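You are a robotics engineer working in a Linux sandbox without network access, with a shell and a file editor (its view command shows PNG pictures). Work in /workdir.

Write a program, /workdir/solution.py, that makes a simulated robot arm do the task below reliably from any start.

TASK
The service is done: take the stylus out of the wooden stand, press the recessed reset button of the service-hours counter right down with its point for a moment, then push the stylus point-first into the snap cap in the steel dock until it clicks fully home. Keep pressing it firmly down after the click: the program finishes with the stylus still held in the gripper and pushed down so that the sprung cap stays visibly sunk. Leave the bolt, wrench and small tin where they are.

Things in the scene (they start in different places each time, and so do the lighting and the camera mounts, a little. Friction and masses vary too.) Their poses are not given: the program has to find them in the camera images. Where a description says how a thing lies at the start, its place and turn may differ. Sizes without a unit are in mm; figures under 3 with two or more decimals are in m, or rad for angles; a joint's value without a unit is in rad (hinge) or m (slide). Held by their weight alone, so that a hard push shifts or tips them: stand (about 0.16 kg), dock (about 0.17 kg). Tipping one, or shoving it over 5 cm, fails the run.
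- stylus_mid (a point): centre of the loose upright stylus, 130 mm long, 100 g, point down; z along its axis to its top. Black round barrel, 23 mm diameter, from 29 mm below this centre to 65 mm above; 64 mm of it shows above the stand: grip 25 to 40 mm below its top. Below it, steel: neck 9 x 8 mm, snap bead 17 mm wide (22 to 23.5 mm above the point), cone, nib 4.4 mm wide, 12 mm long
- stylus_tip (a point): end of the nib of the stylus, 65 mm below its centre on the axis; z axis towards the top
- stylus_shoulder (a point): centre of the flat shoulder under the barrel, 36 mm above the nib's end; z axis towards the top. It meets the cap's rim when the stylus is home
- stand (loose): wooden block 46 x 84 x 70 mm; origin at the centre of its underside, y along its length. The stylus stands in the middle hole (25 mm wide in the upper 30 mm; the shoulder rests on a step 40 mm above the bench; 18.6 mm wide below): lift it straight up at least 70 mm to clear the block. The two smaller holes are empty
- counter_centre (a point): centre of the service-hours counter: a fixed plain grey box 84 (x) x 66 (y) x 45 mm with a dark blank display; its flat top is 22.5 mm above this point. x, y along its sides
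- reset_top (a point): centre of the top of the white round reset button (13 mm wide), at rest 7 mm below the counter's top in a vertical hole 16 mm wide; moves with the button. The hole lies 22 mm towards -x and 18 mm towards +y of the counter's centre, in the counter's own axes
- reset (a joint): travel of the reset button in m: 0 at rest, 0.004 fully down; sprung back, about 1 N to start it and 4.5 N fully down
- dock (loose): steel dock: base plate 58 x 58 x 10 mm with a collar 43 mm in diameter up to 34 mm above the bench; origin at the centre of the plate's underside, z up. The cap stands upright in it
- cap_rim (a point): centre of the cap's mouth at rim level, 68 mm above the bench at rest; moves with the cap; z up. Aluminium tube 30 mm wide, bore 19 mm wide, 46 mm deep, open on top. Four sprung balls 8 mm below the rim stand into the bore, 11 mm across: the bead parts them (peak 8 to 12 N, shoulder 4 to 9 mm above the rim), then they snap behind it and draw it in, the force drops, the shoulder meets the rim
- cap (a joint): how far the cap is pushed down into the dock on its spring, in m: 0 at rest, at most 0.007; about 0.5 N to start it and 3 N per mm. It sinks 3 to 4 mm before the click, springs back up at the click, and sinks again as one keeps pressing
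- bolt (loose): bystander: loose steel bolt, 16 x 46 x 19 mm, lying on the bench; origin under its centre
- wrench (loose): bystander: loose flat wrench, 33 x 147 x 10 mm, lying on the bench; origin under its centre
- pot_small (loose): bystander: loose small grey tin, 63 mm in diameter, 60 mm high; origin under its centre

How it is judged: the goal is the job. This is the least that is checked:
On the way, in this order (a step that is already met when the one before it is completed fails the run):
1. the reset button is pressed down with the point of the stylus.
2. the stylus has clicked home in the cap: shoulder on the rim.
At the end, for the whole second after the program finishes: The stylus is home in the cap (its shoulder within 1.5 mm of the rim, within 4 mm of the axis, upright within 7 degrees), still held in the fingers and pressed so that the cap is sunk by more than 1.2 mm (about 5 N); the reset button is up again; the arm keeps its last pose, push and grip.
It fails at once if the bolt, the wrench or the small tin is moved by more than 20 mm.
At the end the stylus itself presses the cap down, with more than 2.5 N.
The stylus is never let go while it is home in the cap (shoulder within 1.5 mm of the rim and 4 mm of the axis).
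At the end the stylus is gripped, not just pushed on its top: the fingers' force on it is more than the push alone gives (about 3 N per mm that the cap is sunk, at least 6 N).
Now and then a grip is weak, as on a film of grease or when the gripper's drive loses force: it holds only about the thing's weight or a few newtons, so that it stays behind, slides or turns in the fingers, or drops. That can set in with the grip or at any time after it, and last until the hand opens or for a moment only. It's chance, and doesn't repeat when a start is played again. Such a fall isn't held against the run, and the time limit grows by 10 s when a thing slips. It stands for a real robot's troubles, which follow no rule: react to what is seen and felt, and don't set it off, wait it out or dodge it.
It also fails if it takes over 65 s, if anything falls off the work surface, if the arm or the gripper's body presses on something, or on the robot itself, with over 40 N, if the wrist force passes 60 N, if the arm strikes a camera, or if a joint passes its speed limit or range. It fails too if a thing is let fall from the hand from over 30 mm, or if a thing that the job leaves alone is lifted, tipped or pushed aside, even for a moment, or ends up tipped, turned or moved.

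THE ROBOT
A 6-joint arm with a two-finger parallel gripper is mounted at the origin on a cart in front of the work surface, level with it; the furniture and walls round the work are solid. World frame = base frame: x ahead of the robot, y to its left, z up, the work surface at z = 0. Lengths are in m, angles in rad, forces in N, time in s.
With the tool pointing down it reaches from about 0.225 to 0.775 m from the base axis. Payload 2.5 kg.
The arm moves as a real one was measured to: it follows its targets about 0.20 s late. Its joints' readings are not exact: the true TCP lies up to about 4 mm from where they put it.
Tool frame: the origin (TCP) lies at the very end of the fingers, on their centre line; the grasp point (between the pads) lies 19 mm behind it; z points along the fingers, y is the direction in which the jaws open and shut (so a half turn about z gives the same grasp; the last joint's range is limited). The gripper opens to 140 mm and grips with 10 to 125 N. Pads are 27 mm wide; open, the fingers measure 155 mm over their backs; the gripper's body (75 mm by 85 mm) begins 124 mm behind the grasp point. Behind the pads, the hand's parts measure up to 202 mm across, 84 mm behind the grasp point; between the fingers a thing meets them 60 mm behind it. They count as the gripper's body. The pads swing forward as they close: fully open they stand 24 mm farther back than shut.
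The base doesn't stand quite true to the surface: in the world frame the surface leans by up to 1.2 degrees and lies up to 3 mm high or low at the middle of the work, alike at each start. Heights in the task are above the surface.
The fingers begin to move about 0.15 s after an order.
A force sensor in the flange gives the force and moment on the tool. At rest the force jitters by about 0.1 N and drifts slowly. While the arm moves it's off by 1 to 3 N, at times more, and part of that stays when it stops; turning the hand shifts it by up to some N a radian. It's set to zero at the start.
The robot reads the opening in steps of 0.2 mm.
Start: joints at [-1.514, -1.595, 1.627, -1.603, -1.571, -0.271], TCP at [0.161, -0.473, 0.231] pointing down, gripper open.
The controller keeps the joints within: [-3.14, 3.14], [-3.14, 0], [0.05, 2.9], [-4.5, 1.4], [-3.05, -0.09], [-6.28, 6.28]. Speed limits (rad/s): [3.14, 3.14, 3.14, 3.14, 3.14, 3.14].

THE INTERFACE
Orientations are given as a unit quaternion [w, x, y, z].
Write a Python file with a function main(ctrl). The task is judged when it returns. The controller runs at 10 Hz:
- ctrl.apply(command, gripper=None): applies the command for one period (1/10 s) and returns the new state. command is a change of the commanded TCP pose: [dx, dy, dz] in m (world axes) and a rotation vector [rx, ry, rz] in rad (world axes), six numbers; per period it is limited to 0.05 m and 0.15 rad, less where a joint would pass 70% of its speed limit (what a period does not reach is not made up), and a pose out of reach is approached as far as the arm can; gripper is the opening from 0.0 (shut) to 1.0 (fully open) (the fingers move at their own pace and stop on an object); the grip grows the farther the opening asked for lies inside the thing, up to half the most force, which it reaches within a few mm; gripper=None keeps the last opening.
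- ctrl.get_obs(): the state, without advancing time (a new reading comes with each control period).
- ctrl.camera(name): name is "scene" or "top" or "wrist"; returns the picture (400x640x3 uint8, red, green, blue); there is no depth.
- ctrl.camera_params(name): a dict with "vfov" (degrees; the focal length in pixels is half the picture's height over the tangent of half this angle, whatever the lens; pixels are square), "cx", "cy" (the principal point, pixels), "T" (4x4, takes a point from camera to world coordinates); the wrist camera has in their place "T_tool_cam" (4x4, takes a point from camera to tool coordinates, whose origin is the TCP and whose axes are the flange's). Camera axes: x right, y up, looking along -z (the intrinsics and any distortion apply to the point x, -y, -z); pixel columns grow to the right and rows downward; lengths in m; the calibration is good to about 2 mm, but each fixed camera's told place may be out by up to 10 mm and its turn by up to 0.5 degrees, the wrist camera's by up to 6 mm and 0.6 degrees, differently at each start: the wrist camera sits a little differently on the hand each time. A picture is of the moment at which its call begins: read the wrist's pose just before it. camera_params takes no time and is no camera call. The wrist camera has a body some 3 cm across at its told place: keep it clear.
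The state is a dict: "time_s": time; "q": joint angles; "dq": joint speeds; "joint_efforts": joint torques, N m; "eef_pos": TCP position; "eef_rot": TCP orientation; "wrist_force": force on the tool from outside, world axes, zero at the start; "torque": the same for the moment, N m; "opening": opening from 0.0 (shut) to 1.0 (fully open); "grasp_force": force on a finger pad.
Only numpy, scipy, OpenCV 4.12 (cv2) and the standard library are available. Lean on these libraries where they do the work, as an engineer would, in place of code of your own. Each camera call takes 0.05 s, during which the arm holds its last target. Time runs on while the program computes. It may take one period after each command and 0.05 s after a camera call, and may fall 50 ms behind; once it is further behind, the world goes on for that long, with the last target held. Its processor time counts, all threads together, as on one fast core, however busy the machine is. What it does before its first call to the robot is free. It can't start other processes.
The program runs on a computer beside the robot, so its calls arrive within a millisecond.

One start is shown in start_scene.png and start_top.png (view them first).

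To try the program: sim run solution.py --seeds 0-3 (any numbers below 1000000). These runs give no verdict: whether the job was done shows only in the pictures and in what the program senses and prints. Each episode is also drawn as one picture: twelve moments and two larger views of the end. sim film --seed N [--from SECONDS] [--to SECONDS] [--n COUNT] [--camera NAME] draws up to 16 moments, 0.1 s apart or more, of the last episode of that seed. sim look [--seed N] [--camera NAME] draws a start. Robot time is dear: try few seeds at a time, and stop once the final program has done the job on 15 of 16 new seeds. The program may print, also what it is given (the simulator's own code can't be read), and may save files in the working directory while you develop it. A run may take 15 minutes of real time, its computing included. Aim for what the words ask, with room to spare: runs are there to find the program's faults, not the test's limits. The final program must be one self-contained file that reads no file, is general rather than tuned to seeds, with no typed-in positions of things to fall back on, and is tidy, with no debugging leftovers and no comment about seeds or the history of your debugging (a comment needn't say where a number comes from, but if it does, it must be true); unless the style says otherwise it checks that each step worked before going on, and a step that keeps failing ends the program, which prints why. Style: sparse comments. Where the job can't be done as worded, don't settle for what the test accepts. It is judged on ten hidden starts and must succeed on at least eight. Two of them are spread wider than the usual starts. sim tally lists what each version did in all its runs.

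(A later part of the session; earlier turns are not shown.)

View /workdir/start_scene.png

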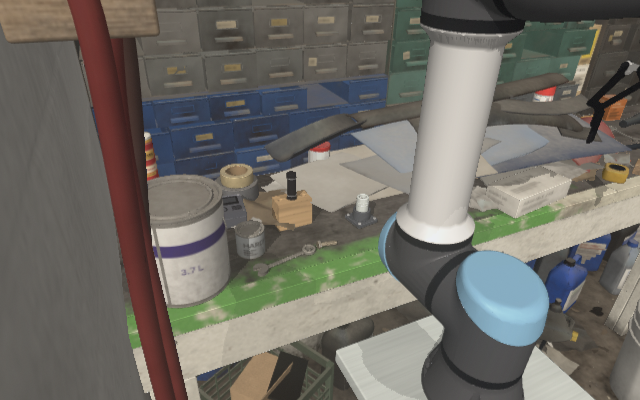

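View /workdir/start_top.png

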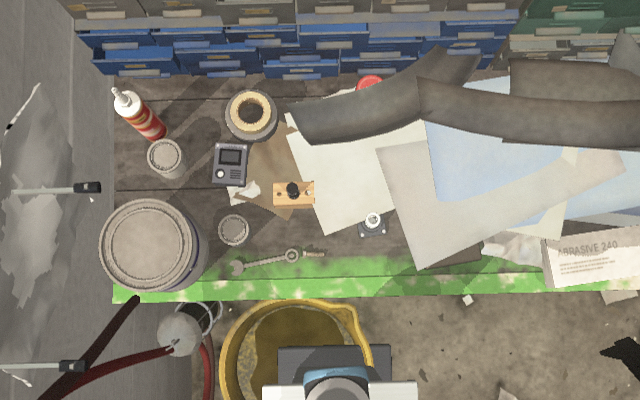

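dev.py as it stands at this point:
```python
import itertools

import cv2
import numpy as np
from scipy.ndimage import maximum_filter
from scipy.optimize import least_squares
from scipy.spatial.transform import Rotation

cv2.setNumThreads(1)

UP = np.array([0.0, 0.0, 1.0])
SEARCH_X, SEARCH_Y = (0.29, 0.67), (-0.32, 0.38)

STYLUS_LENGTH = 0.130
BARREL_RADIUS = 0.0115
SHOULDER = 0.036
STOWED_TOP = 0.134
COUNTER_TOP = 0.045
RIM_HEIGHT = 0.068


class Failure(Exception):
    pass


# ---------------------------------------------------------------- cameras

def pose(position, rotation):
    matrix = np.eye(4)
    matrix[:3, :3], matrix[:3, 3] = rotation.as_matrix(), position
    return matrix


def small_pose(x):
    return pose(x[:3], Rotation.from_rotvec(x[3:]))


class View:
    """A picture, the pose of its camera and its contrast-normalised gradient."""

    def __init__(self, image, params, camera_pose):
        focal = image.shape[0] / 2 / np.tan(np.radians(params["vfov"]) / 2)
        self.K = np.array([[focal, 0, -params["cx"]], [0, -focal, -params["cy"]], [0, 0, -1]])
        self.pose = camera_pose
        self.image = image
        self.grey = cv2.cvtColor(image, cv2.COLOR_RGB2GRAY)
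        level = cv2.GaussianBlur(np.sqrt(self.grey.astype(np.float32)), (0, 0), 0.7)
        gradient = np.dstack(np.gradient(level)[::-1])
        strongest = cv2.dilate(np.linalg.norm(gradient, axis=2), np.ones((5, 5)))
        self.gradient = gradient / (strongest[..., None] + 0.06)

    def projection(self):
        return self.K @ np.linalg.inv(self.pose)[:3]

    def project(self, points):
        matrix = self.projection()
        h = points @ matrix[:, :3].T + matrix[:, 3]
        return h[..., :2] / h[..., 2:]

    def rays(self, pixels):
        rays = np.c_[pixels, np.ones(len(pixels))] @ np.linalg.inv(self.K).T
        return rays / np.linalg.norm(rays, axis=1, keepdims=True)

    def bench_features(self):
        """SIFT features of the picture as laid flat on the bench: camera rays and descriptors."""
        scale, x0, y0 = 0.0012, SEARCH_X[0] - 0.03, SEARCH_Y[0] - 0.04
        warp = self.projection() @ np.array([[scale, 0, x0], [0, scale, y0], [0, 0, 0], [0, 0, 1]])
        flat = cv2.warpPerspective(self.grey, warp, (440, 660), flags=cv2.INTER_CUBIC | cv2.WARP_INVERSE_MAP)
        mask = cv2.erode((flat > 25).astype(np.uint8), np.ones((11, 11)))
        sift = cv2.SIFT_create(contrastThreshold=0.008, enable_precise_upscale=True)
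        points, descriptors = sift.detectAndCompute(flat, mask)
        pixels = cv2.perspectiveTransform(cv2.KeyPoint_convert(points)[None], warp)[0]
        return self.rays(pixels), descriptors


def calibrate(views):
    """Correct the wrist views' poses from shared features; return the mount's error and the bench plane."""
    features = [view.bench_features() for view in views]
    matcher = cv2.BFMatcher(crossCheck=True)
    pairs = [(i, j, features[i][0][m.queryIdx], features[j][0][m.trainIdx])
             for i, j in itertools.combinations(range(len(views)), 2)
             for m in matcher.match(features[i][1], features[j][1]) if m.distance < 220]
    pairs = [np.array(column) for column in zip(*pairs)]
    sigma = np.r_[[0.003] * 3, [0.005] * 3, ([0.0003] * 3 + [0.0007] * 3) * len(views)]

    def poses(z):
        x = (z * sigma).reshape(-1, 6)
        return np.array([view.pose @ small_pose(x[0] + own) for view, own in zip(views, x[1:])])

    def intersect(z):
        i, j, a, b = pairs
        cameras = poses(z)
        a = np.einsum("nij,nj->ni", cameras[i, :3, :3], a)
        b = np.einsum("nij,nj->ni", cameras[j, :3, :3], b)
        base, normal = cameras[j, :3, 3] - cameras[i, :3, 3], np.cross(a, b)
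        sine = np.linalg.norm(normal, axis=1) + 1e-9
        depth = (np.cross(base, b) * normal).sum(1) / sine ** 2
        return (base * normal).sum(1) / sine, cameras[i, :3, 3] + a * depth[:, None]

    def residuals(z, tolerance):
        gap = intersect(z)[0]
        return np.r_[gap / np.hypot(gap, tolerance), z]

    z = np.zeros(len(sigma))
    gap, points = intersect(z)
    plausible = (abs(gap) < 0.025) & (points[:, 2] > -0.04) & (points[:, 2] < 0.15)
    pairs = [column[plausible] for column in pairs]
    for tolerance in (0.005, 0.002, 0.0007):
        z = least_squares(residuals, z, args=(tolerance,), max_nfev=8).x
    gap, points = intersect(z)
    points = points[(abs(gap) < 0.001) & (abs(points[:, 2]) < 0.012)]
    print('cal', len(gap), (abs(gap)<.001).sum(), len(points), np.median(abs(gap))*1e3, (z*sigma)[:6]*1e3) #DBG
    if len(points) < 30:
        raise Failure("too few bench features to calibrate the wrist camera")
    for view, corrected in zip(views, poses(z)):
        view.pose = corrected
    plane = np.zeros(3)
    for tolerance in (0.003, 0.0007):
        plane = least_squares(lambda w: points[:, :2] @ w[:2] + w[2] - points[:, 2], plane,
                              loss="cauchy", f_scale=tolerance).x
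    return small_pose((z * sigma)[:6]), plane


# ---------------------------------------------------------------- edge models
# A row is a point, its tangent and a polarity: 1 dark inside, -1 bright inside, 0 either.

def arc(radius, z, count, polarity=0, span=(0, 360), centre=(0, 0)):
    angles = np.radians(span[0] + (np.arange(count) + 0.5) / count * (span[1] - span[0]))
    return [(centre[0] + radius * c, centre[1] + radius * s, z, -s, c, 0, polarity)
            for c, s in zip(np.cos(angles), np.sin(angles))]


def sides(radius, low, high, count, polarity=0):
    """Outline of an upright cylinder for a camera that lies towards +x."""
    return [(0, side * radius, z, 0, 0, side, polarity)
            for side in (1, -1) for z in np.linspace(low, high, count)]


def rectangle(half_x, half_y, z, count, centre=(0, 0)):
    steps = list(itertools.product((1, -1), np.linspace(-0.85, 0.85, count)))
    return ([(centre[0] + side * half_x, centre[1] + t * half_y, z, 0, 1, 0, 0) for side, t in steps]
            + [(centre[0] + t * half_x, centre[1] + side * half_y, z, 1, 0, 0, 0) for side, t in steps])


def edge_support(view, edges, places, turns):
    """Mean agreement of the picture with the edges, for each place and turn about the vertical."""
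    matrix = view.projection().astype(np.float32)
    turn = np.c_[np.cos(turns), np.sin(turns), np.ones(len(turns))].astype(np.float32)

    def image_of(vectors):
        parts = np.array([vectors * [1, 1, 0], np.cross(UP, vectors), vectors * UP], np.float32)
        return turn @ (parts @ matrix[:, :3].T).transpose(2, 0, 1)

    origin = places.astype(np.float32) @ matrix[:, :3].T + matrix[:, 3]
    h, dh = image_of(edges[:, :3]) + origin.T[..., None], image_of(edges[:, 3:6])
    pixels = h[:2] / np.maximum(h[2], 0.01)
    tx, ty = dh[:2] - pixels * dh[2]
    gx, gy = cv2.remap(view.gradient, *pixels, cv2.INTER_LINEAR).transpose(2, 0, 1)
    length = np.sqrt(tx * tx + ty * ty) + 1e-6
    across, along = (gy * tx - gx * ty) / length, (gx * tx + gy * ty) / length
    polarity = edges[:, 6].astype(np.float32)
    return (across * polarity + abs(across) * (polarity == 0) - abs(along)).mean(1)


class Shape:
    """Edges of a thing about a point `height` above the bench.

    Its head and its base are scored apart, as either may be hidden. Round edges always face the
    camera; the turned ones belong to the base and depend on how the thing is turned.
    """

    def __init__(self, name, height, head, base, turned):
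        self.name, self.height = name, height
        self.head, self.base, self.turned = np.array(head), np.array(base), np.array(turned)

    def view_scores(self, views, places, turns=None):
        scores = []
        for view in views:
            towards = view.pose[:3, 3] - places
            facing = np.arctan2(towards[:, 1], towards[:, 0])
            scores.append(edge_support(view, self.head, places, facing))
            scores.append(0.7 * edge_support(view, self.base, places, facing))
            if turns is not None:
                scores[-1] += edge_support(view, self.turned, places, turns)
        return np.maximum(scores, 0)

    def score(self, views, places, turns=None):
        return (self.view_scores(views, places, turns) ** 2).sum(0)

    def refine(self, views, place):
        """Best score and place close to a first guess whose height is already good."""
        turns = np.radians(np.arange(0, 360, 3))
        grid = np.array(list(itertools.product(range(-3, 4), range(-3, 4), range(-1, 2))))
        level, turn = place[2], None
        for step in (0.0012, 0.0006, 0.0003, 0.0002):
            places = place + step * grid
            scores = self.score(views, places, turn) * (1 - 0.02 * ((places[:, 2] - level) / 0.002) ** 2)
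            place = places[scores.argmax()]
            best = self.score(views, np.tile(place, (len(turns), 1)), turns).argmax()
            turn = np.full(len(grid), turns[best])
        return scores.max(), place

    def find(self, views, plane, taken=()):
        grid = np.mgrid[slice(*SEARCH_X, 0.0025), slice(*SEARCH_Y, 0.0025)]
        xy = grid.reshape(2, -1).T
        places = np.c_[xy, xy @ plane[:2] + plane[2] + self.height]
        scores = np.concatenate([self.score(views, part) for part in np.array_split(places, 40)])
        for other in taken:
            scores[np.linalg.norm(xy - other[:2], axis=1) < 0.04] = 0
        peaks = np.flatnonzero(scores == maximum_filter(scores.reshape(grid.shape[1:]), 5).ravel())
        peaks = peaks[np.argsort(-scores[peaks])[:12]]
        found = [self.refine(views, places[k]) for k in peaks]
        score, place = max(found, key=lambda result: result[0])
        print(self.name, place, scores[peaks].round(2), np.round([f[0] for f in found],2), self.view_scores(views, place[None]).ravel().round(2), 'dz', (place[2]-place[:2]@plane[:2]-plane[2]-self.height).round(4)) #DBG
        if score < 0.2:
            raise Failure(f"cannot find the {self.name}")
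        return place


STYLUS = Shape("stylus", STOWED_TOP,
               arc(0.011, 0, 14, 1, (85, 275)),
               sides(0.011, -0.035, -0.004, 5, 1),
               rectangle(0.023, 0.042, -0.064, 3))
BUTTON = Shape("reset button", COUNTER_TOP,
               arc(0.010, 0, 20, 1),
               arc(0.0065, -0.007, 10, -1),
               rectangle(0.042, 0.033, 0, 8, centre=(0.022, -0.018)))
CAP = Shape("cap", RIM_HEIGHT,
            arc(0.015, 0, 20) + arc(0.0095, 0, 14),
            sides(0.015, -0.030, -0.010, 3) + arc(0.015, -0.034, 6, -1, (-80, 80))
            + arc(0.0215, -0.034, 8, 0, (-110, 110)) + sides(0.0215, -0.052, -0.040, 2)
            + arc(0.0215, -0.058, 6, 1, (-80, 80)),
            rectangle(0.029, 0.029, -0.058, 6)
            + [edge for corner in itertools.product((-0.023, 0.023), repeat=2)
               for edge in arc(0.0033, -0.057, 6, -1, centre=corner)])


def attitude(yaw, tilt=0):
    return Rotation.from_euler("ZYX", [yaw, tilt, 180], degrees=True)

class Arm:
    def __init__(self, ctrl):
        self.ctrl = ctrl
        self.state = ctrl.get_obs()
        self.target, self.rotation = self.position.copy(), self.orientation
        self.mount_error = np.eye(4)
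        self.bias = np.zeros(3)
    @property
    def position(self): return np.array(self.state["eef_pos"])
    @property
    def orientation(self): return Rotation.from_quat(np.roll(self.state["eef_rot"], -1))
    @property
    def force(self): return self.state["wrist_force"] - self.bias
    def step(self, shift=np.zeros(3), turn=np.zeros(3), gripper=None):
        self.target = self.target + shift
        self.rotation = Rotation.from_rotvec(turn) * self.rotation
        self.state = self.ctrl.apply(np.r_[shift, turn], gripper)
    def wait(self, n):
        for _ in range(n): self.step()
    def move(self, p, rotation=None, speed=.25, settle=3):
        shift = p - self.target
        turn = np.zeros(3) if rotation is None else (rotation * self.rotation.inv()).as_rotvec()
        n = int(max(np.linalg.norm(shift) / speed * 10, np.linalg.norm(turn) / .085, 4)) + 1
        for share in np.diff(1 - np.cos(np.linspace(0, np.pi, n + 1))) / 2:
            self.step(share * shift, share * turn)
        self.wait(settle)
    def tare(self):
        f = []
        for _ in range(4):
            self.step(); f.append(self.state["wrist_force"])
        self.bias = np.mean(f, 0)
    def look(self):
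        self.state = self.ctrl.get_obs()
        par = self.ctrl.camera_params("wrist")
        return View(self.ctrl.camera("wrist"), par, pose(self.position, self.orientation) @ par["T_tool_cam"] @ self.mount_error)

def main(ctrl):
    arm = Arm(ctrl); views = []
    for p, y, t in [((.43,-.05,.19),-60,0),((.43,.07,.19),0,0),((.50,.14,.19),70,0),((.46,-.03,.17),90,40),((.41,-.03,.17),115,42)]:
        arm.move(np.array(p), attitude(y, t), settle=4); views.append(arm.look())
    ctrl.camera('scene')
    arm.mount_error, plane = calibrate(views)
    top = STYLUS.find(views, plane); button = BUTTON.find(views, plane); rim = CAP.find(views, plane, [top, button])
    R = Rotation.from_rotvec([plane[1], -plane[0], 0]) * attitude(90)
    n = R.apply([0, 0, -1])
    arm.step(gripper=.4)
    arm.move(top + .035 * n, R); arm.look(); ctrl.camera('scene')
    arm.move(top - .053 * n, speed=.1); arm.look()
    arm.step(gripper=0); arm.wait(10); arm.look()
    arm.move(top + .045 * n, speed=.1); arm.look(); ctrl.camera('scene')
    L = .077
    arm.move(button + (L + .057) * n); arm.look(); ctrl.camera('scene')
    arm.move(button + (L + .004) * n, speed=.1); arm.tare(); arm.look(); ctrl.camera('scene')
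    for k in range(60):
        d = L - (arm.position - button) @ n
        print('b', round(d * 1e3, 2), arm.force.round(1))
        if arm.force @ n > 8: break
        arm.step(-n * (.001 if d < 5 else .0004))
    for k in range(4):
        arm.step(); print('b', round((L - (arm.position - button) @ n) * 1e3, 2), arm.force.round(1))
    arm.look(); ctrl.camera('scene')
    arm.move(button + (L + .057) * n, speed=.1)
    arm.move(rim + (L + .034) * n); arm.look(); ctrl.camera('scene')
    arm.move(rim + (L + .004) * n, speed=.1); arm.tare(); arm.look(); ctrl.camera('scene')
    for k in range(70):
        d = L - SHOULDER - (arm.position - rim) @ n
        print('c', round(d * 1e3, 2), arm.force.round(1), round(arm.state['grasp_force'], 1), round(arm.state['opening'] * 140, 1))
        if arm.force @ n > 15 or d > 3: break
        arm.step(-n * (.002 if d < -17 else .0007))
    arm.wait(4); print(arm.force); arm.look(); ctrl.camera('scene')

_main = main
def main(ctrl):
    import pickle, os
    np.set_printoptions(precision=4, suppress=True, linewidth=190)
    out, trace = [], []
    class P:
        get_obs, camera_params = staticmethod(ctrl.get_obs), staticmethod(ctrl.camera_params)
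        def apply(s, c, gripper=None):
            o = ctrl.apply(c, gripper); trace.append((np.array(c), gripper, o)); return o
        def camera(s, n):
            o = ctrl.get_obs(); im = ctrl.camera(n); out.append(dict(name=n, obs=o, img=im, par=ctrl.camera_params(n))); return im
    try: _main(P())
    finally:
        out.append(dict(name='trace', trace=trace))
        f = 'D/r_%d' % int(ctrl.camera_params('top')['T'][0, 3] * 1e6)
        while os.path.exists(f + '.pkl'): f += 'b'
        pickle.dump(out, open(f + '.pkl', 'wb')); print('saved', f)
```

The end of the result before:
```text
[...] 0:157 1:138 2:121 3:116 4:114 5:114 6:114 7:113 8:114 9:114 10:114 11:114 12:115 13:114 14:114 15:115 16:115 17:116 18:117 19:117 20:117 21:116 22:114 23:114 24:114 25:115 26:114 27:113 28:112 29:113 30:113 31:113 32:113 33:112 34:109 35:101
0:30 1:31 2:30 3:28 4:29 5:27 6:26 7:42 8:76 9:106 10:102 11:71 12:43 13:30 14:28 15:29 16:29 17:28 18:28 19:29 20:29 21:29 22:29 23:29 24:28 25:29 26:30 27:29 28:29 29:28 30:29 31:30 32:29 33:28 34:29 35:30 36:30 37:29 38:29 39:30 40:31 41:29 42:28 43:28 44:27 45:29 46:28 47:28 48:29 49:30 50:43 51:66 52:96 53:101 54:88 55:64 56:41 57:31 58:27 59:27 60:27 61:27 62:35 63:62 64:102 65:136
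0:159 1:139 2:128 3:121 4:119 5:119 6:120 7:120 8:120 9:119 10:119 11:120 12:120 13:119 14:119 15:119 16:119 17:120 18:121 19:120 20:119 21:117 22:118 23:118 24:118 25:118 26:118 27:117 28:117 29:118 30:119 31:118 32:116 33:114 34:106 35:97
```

```bash
cd /workdir; cat > src.py <<'E'
"""Take the stylus from its stand, press the counter's reset button with it and click it into the cap."""
import itertools

import cv2
import numpy as np
from scipy.ndimage import maximum_filter
from scipy.optimize import least_squares
from scipy.spatial.transform import Rotation

cv2.setNumThreads(1)

X, Y, Z = np.eye(3)
STILL = np.zeros(3)
SEARCH_X, SEARCH_Y = (0.29, 0.67), (-0.32, 0.38)

STYLUS_LENGTH = 0.130
POINT_LENGTH = 0.036
BARREL_LENGTH = STYLUS_LENGTH - POINT_LENGTH
BARREL_OUTLINE = 0.011
BANDS_BELOW_TOP = (0.010, 0.054)
STOWED_TOP = 0.134
STAND_TOP = 0.070
COUNTER_TOP = 0.045
BUTTON_BOTTOM = 0.011
RIM_HEIGHT = 0.068
CAP_SPRING = 3000.0

FULL_OPENING = 0.140
PAD_BEHIND_TCP = 0.019
GRIP_BELOW_TOP = 0.031
CARRY_HEIGHT = 0.095
CLEAR_HEIGHT = 0.170
WORK_YAW = 90
BUTTON_FORCE = 7.0
CLICK_FORCE_LIMIT = 18.0
FINAL_FORCE = 11.0

# TCP position, yaw and tilt in degrees. The tilted views see under sheets that overhang the bench.
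SURVEY = [((0.43, -0.05, 0.19), -60, 0), ((0.43, 0.07, 0.19), 0, 0), ((0.50, 0.13, 0.19), 70, 0),
          ((0.46, -0.03, 0.17), 90, 40), ((0.41, -0.03, 0.165), 115, 46)]
LOW_SURVEY = [((0.40, -0.07, 0.165), 108, 58), ((0.45, -0.08, 0.165), 92, 58)]


class Failure(Exception):
    """The job cannot go on."""


class Slipped(Exception):
    """The stylus has moved in the fingers."""


class Lost(Exception):
    """The stylus is not in the fingers."""


def unit(vectors):
    return vectors / (np.linalg.norm(vectors, axis=-1, keepdims=True) + 1e-12)


def pose(position, rotation):
    matrix = np.eye(4)
    matrix[:3, :3], matrix[:3, 3] = rotation.as_matrix(), position
    return matrix


def small_pose(x):
    return pose(x[:3], Rotation.from_rotvec(x[3:]))


def attitude(yaw, tilt=0):
    return Rotation.from_euler("ZYX", [yaw, tilt, 180], degrees=True)


def lattice(*axes):
    return np.stack(np.meshgrid(*axes, indexing="ij"), axis=-1).reshape(-1, len(axes))


def offsets(radius, count):
    angles = np.arange(count) * 2 * np.pi / count
    return [STILL] + [radius * (np.cos(angle) * X + np.sin(angle) * Y) for angle in angles]


# ---------------------------------------------------------------- camera

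class View:
    """A picture, the pose of its camera and its contrast-normalised gradient."""

    def __init__(self, image, params, camera_pose):
        focal = image.shape[0] / 2 / np.tan(np.radians(params["vfov"]) / 2)
        self.K = np.array([[focal, 0, -params["cx"]], [0, -focal, -params["cy"]], [0, 0, -1]])
        self.pose = camera_pose
        self.image = image #DBG
        self.grey = cv2.cvtColor(image, cv2.COLOR_RGB2GRAY)
        level = cv2.GaussianBlur(np.sqrt(self.grey.astype(np.float32)), (0, 0), 0.7)
        gradient = np.dstack(np.gradient(level)[::-1])
        strongest = cv2.dilate(np.linalg.norm(gradient, axis=2), np.ones((5, 5)))
        self.gradient = gradient / (strongest[..., None] + 0.06)

    def projection(self):
        return self.K @ np.linalg.inv(self.pose)[:3]

    def bench_features(self):
        """SIFT features of the picture as laid flat on the bench: camera rays and descriptors."""
        scale, x0, y0 = 0.0012, SEARCH_X[0] - 0.03, SEARCH_Y[0] - 0.04
        warp = self.projection() @ np.array([[scale, 0, x0], [0, scale, y0], [0, 0, 0], [0, 0, 1]])
        flat = cv2.warpPerspective(self.grey, warp, (440, 660), flags=cv2.INTER_CUBIC | cv2.WARP_INVERSE_MAP)
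        mask = cv2.erode((flat > 25).astype(np.uint8), np.ones((11, 11)))
        sift = cv2.SIFT_create(contrastThreshold=0.008, enable_precise_upscale=True)
        points, descriptors = sift.detectAndCompute(flat, mask)
        if descriptors is None:
            raise Failure("the wrist camera sees nothing on the bench")
        pixels = cv2.perspectiveTransform(cv2.KeyPoint_convert(points)[None], warp)[0]
        return unit(np.c_[pixels, np.ones(len(pixels))] @ np.linalg.inv(self.K).T), descriptors


def calibrate(views):
    """Correct the views' poses from shared features; return the mount's error and the bench plane."""
    features = [view.bench_features() for view in views]
    matcher = cv2.BFMatcher(crossCheck=True)
    pairs = [(i, j, features[i][0][m.queryIdx], features[j][0][m.trainIdx])
             for i, j in itertools.combinations(range(len(views)), 2)
             for m in matcher.match(features[i][1], features[j][1]) if m.distance < 220]
    pairs = [np.array(column) for column in zip(*pairs)]
    sigma = np.r_[[0.003] * 3, [0.005] * 3, ([0.0003] * 3 + [0.0007] * 3) * len(views)]

    def poses(z):
        x = (z * sigma).reshape(-1, 6)
        return np.array([view.pose @ small_pose(x[0] + own) for view, own in zip(views, x[1:])])

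    def intersect(z):
        i, j, a, b = pairs
        cameras = poses(z)
        a = np.einsum("nij,nj->ni", cameras[i, :3, :3], a)
        b = np.einsum("nij,nj->ni", cameras[j, :3, :3], b)
        base, normal = cameras[j, :3, 3] - cameras[i, :3, 3], np.cross(a, b)
        sine = np.linalg.norm(normal, axis=1) + 1e-9
        depth = (np.cross(base, b) * normal).sum(1) / sine ** 2
        return (base * normal).sum(1) / sine, cameras[i, :3, 3] + a * depth[:, None]

    def residuals(z, tolerance):
        gap = intersect(z)[0]
        return np.r_[gap / np.hypot(gap, tolerance), z]

    z = np.zeros(len(sigma))
    gap, points = intersect(z)
    plausible = (abs(gap) < 0.025) & (points[:, 2] > -0.04) & (points[:, 2] < 0.15)
    pairs = [column[plausible] for column in pairs]
    for tolerance in (0.005, 0.002, 0.0007):
        z = least_squares(residuals, z, args=(tolerance,), max_nfev=8).x
    gap, points = intersect(z)
    points = points[(abs(gap) < 0.001) & (abs(points[:, 2]) < 0.012)]
    if len(points) < 20:
        raise Failure("too few bench features to calibrate the wrist camera")
    for view, corrected in zip(views, poses(z)):
        view.pose = corrected
    plane = np.zeros(3)
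    for tolerance in (0.003, 0.0007):
        plane = least_squares(lambda w: bench_level(w, points) - points[:, 2], plane,
                              loss="cauchy", f_scale=tolerance).x
    print('cal', len(gap), len(points), (z*sigma)[:6]*1e3, plane) #DBG
    return small_pose((z * sigma)[:6]), plane


def bench_level(plane, points):
    return points[..., :2] @ plane[:2] + plane[2]


# ---------------------------------------------------------------- edge models
# An edge is a point, its tangent and a polarity: 1 dark inside, -1 bright inside, 0 either.

def arc(radius, z, count, polarity=0, span=(0, 360), centre=(0, 0)):
    angles = np.radians(span[0] + (np.arange(count) + 0.5) / count * (span[1] - span[0]))
    return [(centre[0] + radius * c, centre[1] + radius * s, z, -s, c, 0, polarity)
            for c, s in zip(np.cos(angles), np.sin(angles))]


def sides(radius, low, high, count, polarity=0):
    """Outline of an upright cylinder for a camera that lies towards +x."""
    return [(0, side * radius, z, 0, 0, side, polarity)
            for side in (1, -1) for z in np.linspace(low, high, count)]


def rectangle(half_x, half_y, z, count, centre=(0, 0)):
    steps = lattice((1, -1), np.linspace(-0.85, 0.85, count))
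    return ([(centre[0] + side * half_x, centre[1] + t * half_y, z, 0, 1, 0, 0) for side, t in steps]
            + [(centre[0] + t * half_x, centre[1] + side * half_y, z, 1, 0, 0, 0) for side, t in steps])


def edge_support(view, edges, places, frames):
    """Mean agreement of the picture with the edges, for each place and rotation matrix."""
    edges, matrix = np.float32(edges), np.float32(view.projection())
    linear = np.tensordot(matrix[:, :3], np.float32(frames), (1, 1))
    origin = np.float32(places) @ matrix[:, :3].T + matrix[:, 3]
    h, dh = linear @ edges[:, :3].T + origin.T[..., None], linear @ edges[:, 3:6].T
    pixels = h[:2] / np.maximum(h[2], 0.01)
    tx, ty = dh[:2] - pixels * dh[2]
    gx, gy = cv2.remap(view.gradient, *pixels, cv2.INTER_LINEAR).transpose(2, 0, 1)
    length = np.sqrt(tx * tx + ty * ty) + 1e-6
    across, along = (gy * tx - gx * ty) / length, (gx * tx + gy * ty) / length
    polarity = edges[:, 6]
    return (across * polarity + abs(across) * (polarity == 0) - abs(along)).mean(1)


def round_support(view, edges, places, axes=Z):
    """The same for a body of revolution, whose model is turned to face the camera."""
    axes = np.broadcast_to(axes, places.shape)
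    sideways = unit(np.cross(axes, view.pose[:3, 3] - places))
    return edge_support(view, edges, places, np.stack([np.cross(sideways, axes), sideways, axes], axis=2))


class Shape:
    """An upright thing, modelled about a point `height` above the bench.

    Its round head and its base are scored apart, as either may be hidden. The `turned` edges
    belong to the base and depend on how the thing is turned.
    """

    def __init__(self, height, head, base, turned):
        self.height, self.head, self.base, self.turned = height, head, base, turned

    def score(self, views, places, frames=None):
        total = 0
        for view in views:
            head, base = round_support(view, self.head, places), round_support(view, self.base, places)
            if frames is not None:
                base = 0.7 * base + edge_support(view, self.turned, places, frames)
            total = total + np.maximum(head, 0) ** 2 + np.maximum(base, 0) ** 2
        return total

    def refine(self, views, place, steps):
        frames = Rotation.from_rotvec(np.outer(np.radians(range(0, 360, 3)), Z)).as_matrix()
        grid = lattice(range(-2, 3), range(-2, 3), range(-1, 2))
        level = place[2]
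        for step in steps:
            same = np.tile(place, (len(frames), 1))
            turn = sum(np.maximum(edge_support(view, self.turned, same, frames), 0) ** 2 for view in views).argmax()
            places = place + step * grid
            scores = self.score(views, places, frames[[turn] * len(grid)])
            scores *= 1 - 0.02 * ((places[:, 2] - level) / 0.002) ** 2
            place = places[scores.argmax()]
        return scores.max(), place

    def find(self, views, plane, taken=()):
        """Best score and place on the bench, away from the places already taken."""
        xs, ys = np.arange(*SEARCH_X, 0.0025), np.arange(*SEARCH_Y, 0.0025)
        xy = lattice(xs, ys)
        places = np.c_[xy, bench_level(plane, xy) + self.height]
        scores = np.concatenate([self.score(views, part) for part in np.array_split(places, 20)])
        for other in taken:
            scores[np.linalg.norm(xy - other[:2], axis=1) < 0.04] = 0
        peaks = np.flatnonzero(scores == maximum_filter(scores.reshape(len(xs), -1), 5).ravel())
        peaks = peaks[np.argsort(-scores[peaks])[:40]]
        found = [self.refine(views, places[k], [0.0012]) for k in peaks if scores[k] > 0.35 * scores.max()]
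        place = max(found, key=lambda result: result[0])[1]
        print('find', *self.refine(views, place, [0.0008, 0.0005, 0.0003, 0.0002]), scores[peaks[:3]].round(2), np.sort([f[0] for f in found])[::-1][:3].round(2)) #DBG
        return self.refine(views, place, [0.0008, 0.0005, 0.0003, 0.0002])


STYLUS_TOP = arc(BARREL_OUTLINE, 0, 14, 1, (85, 275))
STYLUS_CROSS_EDGES = (
    arc(BARREL_OUTLINE, 0, 8, 1, (130, 230)) + arc(BARREL_OUTLINE, -BARREL_LENGTH, 8, 1, (-60, 60))
    + [edge for band in BANDS_BELOW_TOP for side in (1, -1)
       for edge in arc(0.0117 + side * 0.0005, -band - side * 0.0012, 6, -side, (-60, 60))])
STOWED_STYLUS = Shape(STOWED_TOP, STYLUS_TOP, sides(BARREL_OUTLINE, -0.035, -0.004, 5, 1),
                      rectangle(0.023, 0.042, STAND_TOP - STOWED_TOP, 3))
BUTTON = Shape(COUNTER_TOP, arc(0.010, 0, 20, 1), arc(0.0065, -0.007, 10, -1),
               rectangle(0.042, 0.033, 0, 8, centre=(0.022, -0.018)))
CAP = Shape(RIM_HEIGHT, arc(0.015, 0, 20) + arc(0.0095, 0, 14),
            sides(0.015, -0.030, -0.010, 3) + arc(0.015, -0.034, 6, -1, (-80, 80))
            + arc(0.0215, -0.034, 8, 0, (-110, 110)) + sides(0.0215, -0.052, -0.040, 2)
            + arc(0.0215, -0.058, 6, 1, (-80, 80)),
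            rectangle(0.029, 0.029, -0.058, 6)
            + [edge for screw in lattice((-0.023, 0.023), (-0.023, 0.023))
               for edge in arc(0.0033, -0.057, 6, -1, centre=screw)])


# ---------------------------------------------------------------- arm

class Arm:
    def __init__(self, ctrl):
        self.ctrl = ctrl
        self.state = ctrl.get_obs()
        self.target, self.target_rotation = self.position, self.rotation
        self.camera = ctrl.camera_params("wrist")
        self.mount = np.array(self.camera["T_tool_cam"])
        self.bias = STILL

    @property
    def position(self):
        return np.array(self.state["eef_pos"])

    @property
    def rotation(self):
        return Rotation.from_quat(np.roll(self.state["eef_rot"], -1))

    @property
    def force(self):
        return self.state["wrist_force"] - self.bias

    @property
    def opening(self):
        return self.state["opening"] * FULL_OPENING

    def step(self, shift=STILL, turn=STILL, opening=None):
        self.target = self.target + shift
        self.target_rotation = Rotation.from_rotvec(turn) * self.target_rotation
        self.state = self.ctrl.apply(np.r_[shift, turn], None if opening is None else opening / FULL_OPENING)

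    def wait(self, periods):
        for _ in range(periods):
            self.step()

    def move(self, position, rotation=None, speed=0.25, settle=3):
        shift = position - self.target
        turn = STILL if rotation is None else (rotation * self.target_rotation.inv()).as_rotvec()
        periods = int(10 * max(np.linalg.norm(shift) / speed, np.linalg.norm(turn) / 0.85, 0.3)) + 1
        for share in np.diff(-np.cos(np.linspace(0, np.pi, periods + 1))) / 2:
            self.step(share * shift, share * turn)
        self.wait(settle)

    def tare(self):
        readings = []
        for _ in range(3):
            self.step()
            readings.append(self.state["wrist_force"])
        self.bias = np.mean(readings, axis=0)

    def look(self):
        """A wrist picture, posed in the tool frame."""
        return View(self.ctrl.camera("wrist"), self.camera, self.mount)

    def survey(self, stations):
        """Wrist pictures from the stations, posed in the world frame."""
        views = []
        for position, yaw, tilt in stations:
            self.move(np.array(position), attitude(yaw, tilt), settle=4)
            views.append(self.look())
            views[-1].pose = pose(self.position, self.rotation) @ self.mount
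        return views


class Grip:
    """Where the stylus sits in the tool frame: it can slide towards its top and turn between the pads."""

    def __init__(self, arm, top, axis, pivot):
        self.arm = arm
        self.first_top, self.first_axis, self.pivot = top, axis, pivot
        self.slide = self.turn = 0.0
        self.check_opening()
        shifts = lattice(*[np.arange(-0.004, 0.004, 0.0002)] * 2, [0])
        scores = round_support(arm.look(), STYLUS_CROSS_EDGES, top + shifts, axis)
        print('grip', scores.max(), shifts[scores.argmax()], arm.opening, arm.state['grasp_force']) #DBG
        if scores.max() < 0.25:
            raise Lost("the stylus is not seen between the fingers")
        self.picture_shift = shifts[scores.argmax()]

    def moved(self, slide, turn):
        rotation = Rotation.from_rotvec(np.multiply.outer(turn, Y))
        top = self.first_top - self.pivot + np.multiply.outer(slide, self.first_axis)
        return self.pivot + rotation.apply(top), rotation.apply(self.first_axis)

    @property
    def axis(self):
        return self.moved(self.slide, self.turn)[1]

    @property
    def tip(self):
        return self.moved(self.slide - STYLUS_LENGTH, self.turn)[0]

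    def check_opening(self):
        if not 0.015 < self.arm.opening < 0.028:
            raise Lost("the fingers are not on the barrel")

    def measure(self):
        self.check_opening()
        view = self.arm.look()
        best = np.zeros(2)
        for reach, step in ((36, (0.001, 0.017)), (8, (0.0003, 0.004))):
            guesses = best + lattice(*[range(-reach, reach + 1)] * 2) * step
            tops, axes = self.moved(*guesses.T)
            scores = round_support(view, STYLUS_CROSS_EDGES, tops + self.picture_shift, axes)
            best = guesses[scores.argmax()]
        print('  held t=%.1f score %.2f slide %.1f turn %.1f grasp %.0f' % (self.arm.state['time_s'], scores.max(), best[0]*1e3, np.degrees(best[1]), self.arm.state['grasp_force'])) #DBG
        if scores.max() < 0.2:
            raise Lost("the stylus is not seen between the fingers")
        self.slide, self.turn = best

    def check(self):
        self.measure()
        if abs(self.slide) > 0.003 or abs(self.turn) > 0.04:
            raise Slipped(f"the stylus slid {self.slide * 1000:.0f} mm and turned {np.degrees(self.turn):.0f} degrees")


# ---------------------------------------------------------------- job

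class Job:
    def __init__(self, ctrl):
        self.arm = Arm(ctrl)
        self.grip = None
        views = []
        for stations in (SURVEY, LOW_SURVEY):
            views += self.arm.survey(stations)
            mount_error, self.plane = calibrate(views)
            self.arm.mount = self.arm.mount @ mount_error
            stylus_score, self.stowed = STOWED_STYLUS.find(views, self.plane)
            button_score, self.button = BUTTON.find(views, self.plane, [self.stowed])
            cap_score, self.rim = CAP.find(views, self.plane, [self.stowed, self.button])
            confidence = {"stylus": stylus_score / 1.2, "reset button": button_score / 0.8, "cap": cap_score / 0.3}
            weakest = min(confidence, key=confidence.get)
            if confidence[weakest] > 2:
                break
        if confidence[weakest] < 1:
            raise Failure(f"cannot find the {weakest}")
        self.up = unit(np.r_[-self.plane[:2], 1])
        self.level = Rotation.from_rotvec(np.cross(Z, self.up))

    def above(self, place, height):
        return place + (bench_level(self.plane, place) + height - place[2]) * self.up

    def tip(self):
        return self.arm.position + self.arm.rotation.apply(self.grip.tip)

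    def depth(self, place):
        return (place - self.tip()) @ self.up

    def push(self):
        return self.arm.force @ self.up

    def move_tip(self, place, speed=0.15, settle=3):
        """Bring the stylus's point to a place with the stylus upright."""
        axis = self.grip.axis
        rotation = self.level * attitude(WORK_YAW, -np.degrees(np.arctan2(axis[0], -axis[2])))
        self.arm.move(place - rotation.apply(self.grip.tip), rotation, speed, settle)
        self.grip.check_opening()

    def lift(self):
        rise = self.depth(self.above(self.tip(), CARRY_HEIGHT))
        if rise > 0.005:
            self.arm.move(self.arm.position + rise * self.up, speed=0.12, settle=2)

    def hover(self, place):
        """Stop with the point just over a place and the force zeroed."""
        if np.linalg.norm((self.tip() - place)[:2]) > 0.015:
            self.move_tip(self.above(place, CARRY_HEIGHT), speed=0.25, settle=1)
            self.grip.check()
        self.move_tip(place + 0.004 * self.up)
        self.arm.tare()
        self.grip.check()

    def feed(self, distance):
        """One period's move down, giving way to any sideways force."""
        sideways = self.arm.force - self.push() * self.up
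        give = np.clip(0.00006 * (np.linalg.norm(sideways) - 0.8), 0, 0.0004)
        self.arm.step(give * unit(sideways) - distance * self.up)
        self.grip.check_opening()

    def back_off(self, place):
        self.arm.move(self.arm.position + (self.depth(place) + 0.004) * self.up, speed=0.1)

    def take(self, top):
        rotation = self.level * attitude(WORK_YAW)
        self.arm.step(opening=0.05)
        self.arm.move(self.above(top, CLEAR_HEIGHT), rotation, settle=1)
        self.arm.move(top - (GRIP_BELOW_TOP + PAD_BEHIND_TCP) * self.up, speed=0.12)
        self.close_on(top, self.up, -PAD_BEHIND_TCP * Z)

    def close_on(self, top, axis, pivot):
        self.arm.step(opening=0.03)
        self.arm.step(opening=0)
        self.arm.wait(4)
        to_tool = self.arm.rotation.inv()
        self.grip = Grip(self.arm, to_tool.apply(top - self.arm.position), to_tool.apply(axis), pivot)
        self.lift()
        self.grip.check()

    def press_button(self):
        for offset in offsets(0.005, 4):
            self.hover(self.button + offset)
            while self.push() < BUTTON_FORCE and self.depth(self.button) < BUTTON_BOTTOM + 0.005:
                self.feed(0.001 if self.push() < 2 and self.depth(self.button) < 0.006 else 0.0003)
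            self.arm.wait(4)
            push, depth = self.push(), self.depth(self.button)
            print('button', self.arm.force, depth) #DBG
            self.grip.measure()
            if push > BUTTON_FORCE - 1 and self.depth(self.button) > BUTTON_BOTTOM - 0.004:
                return
            self.back_off(self.button)
            self.grip.check()
        raise Failure("the point does not get the reset button down")

    def shoulder_gap(self):
        """Height of the shoulder over the rim, which sinks under the push."""
        return POINT_LENGTH - self.depth(self.rim) + max(self.push(), 0) / CAP_SPRING

    def feed_to_click(self):
        peak, next_check = 0.0, POINT_LENGTH - 0.005
        while True:
            depth, push = self.depth(self.rim), self.push()
            at_balls = depth > 0.018
            peak = max(peak, push) if at_balls else 0.0
            if peak > 3 and push < -1:
                print('click felt', peak, push, depth) #DBG
                return True
            if push > (CLICK_FORCE_LIMIT if at_balls else 6):
                print('blocked', self.arm.force, depth) #DBG
                return self.shoulder_gap() < 0.003
            if depth > next_check:
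                next_check += 0.002
                self.grip.measure()
                print('gap', self.shoulder_gap(), peak, push) #DBG
                if self.shoulder_gap() < 0.003:
                    return True
                if self.grip.slide > 0.004:
                    raise Slipped("the stylus slides in the fingers instead of clicking in")
            self.feed(0.001 if at_balls or push > 2 else 0.002)

    def click_home(self):
        for offset in offsets(0.005, 6):
            self.hover(self.rim + offset)
            if self.feed_to_click():
                return
            self.back_off(self.rim)
        raise Failure("the stylus does not click into the cap")

    def keep_pressing(self):
        """Build up the final push. The stylus is home now, so it is not let go even if it slides."""
        steady = 0
        for _ in range(100):
            error = FINAL_FORCE - self.push()
            steady = steady + 1 if abs(error) < 1.5 else 0
            if steady == 6:
                break
            self.feed(0 if steady else np.clip(0.00007 * error, -0.0005, 0.001))
        else:
            raise Failure("the push on the cap does not hold")
        self.grip.measure()
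        print('final', self.arm.force, self.depth(self.rim), self.shoulder_gap(), self.tip()-self.rim) #DBG
        if self.shoulder_gap() > 0.004:
            raise Failure("the stylus's shoulder is not on the rim")
        if self.grip.slide > 0.003:
            print(f"The stylus slid {self.grip.slide * 1000:.0f} mm in the fingers under the last push.")

    def put_back(self):
        """Lower the stylus into the stand and let it go, for a fresh grip."""
        seat = self.stowed - STYLUS_LENGTH * self.up
        mouth = self.above(seat, STAND_TOP)
        self.lift()
        self.grip.measure()
        self.move_tip(self.above(seat, CARRY_HEIGHT), speed=0.25)
        self.grip.measure()
        self.move_tip(mouth + 0.004 * self.up)
        self.arm.tare()
        for offset in offsets(0.0015, 6):
            self.arm.step(offset)
            while (self.push() < 2.5 and self.depth(seat) < -0.006
                   and (self.arm.target - mouth) @ self.up > 0.006):
                self.feed(0.002)
            self.arm.wait(3)
            self.grip.measure()
            print('put back', self.arm.force, self.depth(seat)) #DBG
            if self.depth(mouth) > POINT_LENGTH + 0.005:
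                self.arm.step(opening=0.05)
                self.arm.wait(5)
                return
            self.back_off(self.tip())
            self.move_tip(mouth - self.depth(mouth) * self.up, settle=0)
        raise Failure("the stylus does not go back into the stand for a fresh grip")

    def run(self):
        pressed = False
        for _ in range(5):
            try:
                try:
                    self.take(self.stowed)
                    if not pressed:
                        self.press_button()
                        pressed = True
                        self.lift()
                        self.grip.check()
                    self.click_home()
                    break
                except Slipped as trouble:
                    print(f"Gripping anew: {trouble}.")
                    self.put_back()
            except Lost as trouble:
                print(f"Looking for the stylus: {trouble}.")
                self.arm.step(opening=.14)
                self.arm.move(self.above(self.arm.position, 0.21))
                views = self.arm.survey(SURVEY[::-1])
                score, self.stowed = STOWED_STYLUS.find(views, self.plane)
                if score < 1.2: raise Failure('gone')
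        else:
            raise Failure("the stylus keeps slipping")
        self.keep_pressing()


def main(ctrl):
    try:
        job = Job(ctrl)
        job.run()
        print(f"Done: reset pressed, stylus home in the cap and held down with {job.push():.0f} N.")
    except (Failure, Lost) as reason:
        print(f"Stopped: {reason}.")
E
cat src.py log.py > dev.py; sim run dev.py --seeds 7-10
```

```text
seed 7: stopped at 65.00 s: out of time (65.0 s, 2.22 s of it while the program computed)
  peaks (forces smoothed over 0.04 s; joint_speed as a share of its limit): {'wrist_N': 3.07, 'joint_speed': 0.42}
  printed:
    cal 274 132 [ 2.4307  0.9967 -2.1402  1.6445  2.1027 -8.5881] [ 0.015   0.0022 -0.0074]
    find 5.987665 [ 0.5057 -0.0775  0.1328] [3.36 0.37 0.28] [5.59]
    find 3.6941617 [0.5559 0.2915 0.0475] [0.56 0.4  0.33] [3.58 0.47 0.42]
    find 1.9491279 [0.5585 0.0412 0.0682] [0.99 0.18 0.16] [1.85]
    grip 0.2238977 [-0.0006  0.      0.    ] 0.020099000000000002 60.71457039055531
    Looking for the stylus: the stylus is not seen between the fingers.
    find 6.1008024 [ 0.506  -0.0776  0.1325] [3.15 0.36 0.29] [5.9]
    grip 0.21184714 [-0.0008  0.0004  0.    ] 0.020099000000000002 60.710634797391094
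    Looking for the stylus: the stylus is not seen between the fingers.
    find 5.9567437 [ 0.506  -0.0776  0.1327] [2.91 0.36 0.32] [5.87]
    grip 0.22241727 [-0.0008  0.0004  0.    ] 0.020099000000000002 60.7206000221845
    Looking for the stylus: the stylus is not seen between the fingers.
    find 5.932138 [ 0.5062 -0.0776  0.1327] [2.88 0.36 0.29] [5.88]
    grip 0.21549268 [-0.001   0.0004  0.    ] 0.020099000000000002 60.71328051962951
    Looking for the stylus: the stylus is not seen between the fingers.
    find 5.8273053 [ 0.5063 -0.0778  0.1327] [2.49 0.35 0.29] [5.81]
seed 8: ran (28.19 s, 1.54 s of it while the program computed)
  peaks (forces smoothed over 0.04 s; joint_speed as a share of its limit): {'wrist_N': 12.46, 'joint_speed': 0.36}
  printed:
    cal 300 191 [ 2.5331  1.1867 -0.8437  0.8112  2.5463  1.8541] [ 0.0153  0.003  -0.0074]
    find 6.954175 [0.4896 0.0188 0.1337] [4.11 0.47 0.37] [6.67]
    find 4.087914 [0.4889 0.1523 0.046 ] [1.53 0.41 0.4 ] [4.03]
    find 1.366437 [ 0.4875 -0.139   0.0673] [0.96 0.18 0.16] [1.36]
    grip 0.29236752 [-0.0014  0.0004  0.    ] 0.020099000000000002 60.720549960742574
      held t=14.3 score 0.48 slide 0.0 turn -0.5 grasp 61
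      held t=15.1 score 0.47 slide 0.0 turn -0.2 grasp 61
      held t=16.1 score 0.45 slide 0.3 turn 0.0 grasp 61
    button [-3.5462 -0.1071 12.6353] 0.012497472897509982
      held t=19.4 score 0.44 slide 0.0 turn -0.2 grasp 62
      held t=20.2 score 0.47 slide 0.0 turn -0.5 grasp 61
      held t=21.6 score 0.48 slide -0.3 turn -0.3 grasp 61
      held t=22.6 score 0.49 slide -0.3 turn -0.5 grasp 61
      held t=25.1 score 0.28 slide 0.0 turn -0.7 grasp 61
    gap 0.0056967023346430395 3.823212852739617 1.501792320981431
    click felt 3.823212852739617 -1.1964702820327915 0.03322996945864292
      held t=26.8 score 0.28 slide -5.0 turn 4.9 grasp 62
    final [-1.0806  0.1926 10.2037] 0.04347759590324066 -0.004071479571195465 [ 0.0007  0.0093 -0.0434]
    Done: reset pressed, stylus home in the cap and held down with 10 N.
    saved D/r_293282
seed 9: ran (27.87 s, 1.52 s of it while the program computed)
  peaks (forces smoothed over 0.04 s; joint_speed as a share of its limit): {'wrist_N': 11.46, 'joint_speed': 0.36}
  printed:
    cal 385 220 [-0.9607  0.7556 -1.6107 -6.8398  3.3021 -3.2661] [ 0.014   0.0059 -0.0064]
    find 5.0121684 [0.4217 0.111  0.1338] [1.24 0.45 0.31] [4.82 0.29]
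    find 4.2018423 [0.5522 0.1454 0.0477] [1.76 0.44 0.39] [3.97]
    find 4.310104 [ 0.422  -0.0023  0.0672] [2.79 0.15 0.1 ] [3.85]
    grip 0.2742813 [-0.0008  0.0008  0.    ] 0.020099000000000002 60.725178433363
      held t=14.3 score 0.36 slide 0.6 turn -0.2 grasp 61
      held t=15.1 score 0.49 slide 0.3 turn -0.2 grasp 61
      held t=16.1 score 0.40 slide 0.3 turn -0.5 grasp 61
    button [-3.1193 -0.4373 11.6834] 0.01256493312123556
      held t=19.6 score 0.44 slide 0.3 turn -0.5 grasp 62
      held t=20.4 score 0.39 slide 0.3 turn -0.2 grasp 61
      held t=21.4 score 0.44 slide 0.3 turn -0.5 grasp 61
      held t=22.4 score 0.45 slide 0.0 turn -0.2 grasp 61
      held t=24.9 score 0.49 slide 0.3 turn -0.2 grasp 61
    gap 0.005609496030224103 3.917662793842996 1.5296822308863625
    click felt 3.917662793842996 -1.415743028804747 0.03259009212025441
      held t=26.5 score 0.49 slide 0.6 turn -0.5 grasp 62
    final [-1.2557  0.4657 10.7076] 0.03836196277559951 0.0012117731561825567 [ 0.0007 -0.0001 -0.0384]
    Done: reset pressed, stylus home in the cap and held down with 11 N.
    saved D/r_294604
seed 10: stopped at 65.00 s: out of time (65.0 s, 2.2 s of it while the program computed)
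  peaks (forces smoothed over 0.04 s; joint_speed as a share of its limit): {'wrist_N': 3.28, 'joint_speed': 0.44}
  printed:
    cal 346 207 [ 3.2804  3.0337  3.1979 -2.9094 -5.4564 -7.2011] [ 0.0112  0.0039 -0.0053]
    find 4.475586 [ 0.5035 -0.1723  0.1326] [3.23 0.61 0.33] [4.03]
    find 3.2656527 [0.5342 0.2309 0.0474] [0.82 0.36 0.3 ] [2.4  0.39 0.34]
    find 1.8251767 [0.5312 0.0294 0.0679] [1.17 0.18 0.16] [1.67]
    grip 0.21773264 [-0.0018  0.      0.    ] 0.020099000000000002 60.71225755455387
    Looking for the stylus: the stylus is not seen between the fingers.
    find 4.226463 [ 0.5033 -0.1725  0.1328] [3.68 0.57 0.36] [3.81]
    grip 0.21786165 [-0.0014 -0.0002  0.    ] 0.020099000000000002 60.70622428568868
    Looking for the stylus: the stylus is not seen between the fingers.
    find 4.4593883 [ 0.5029 -0.1722  0.1331] [4.07 0.58 0.33] [4.]
    grip 0.23303232 [-0.0016  0.      0.    ] 0.020099000000000002 60.73869713827605
    Looking for the stylus: the stylus is not seen between the fingers.
    find 4.229905 [ 0.5025 -0.1724  0.1329] [4.15 0.58 0.44] [4.14]
    grip 0.21521024 [-0.0014 -0.0002  0.    ] 0.020099000000000002 60.715012615912656
    Looking for the stylus: the stylus is not seen between the fingers.
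    find 4.1875334 [ 0.5023 -0.1725  0.1328] [4.13 0.57 0.34] [4.15]
seed 7 drawn, picture: /workdir/pics/film_11_7.png
seed 8 drawn, picture: /workdir/pics/film_11_8.png
seed 9 drawn, picture: /workdir/pics/film_11_9.png
seed 10 drawn, picture: /workdir/pics/film_11_10.png
4 run
```

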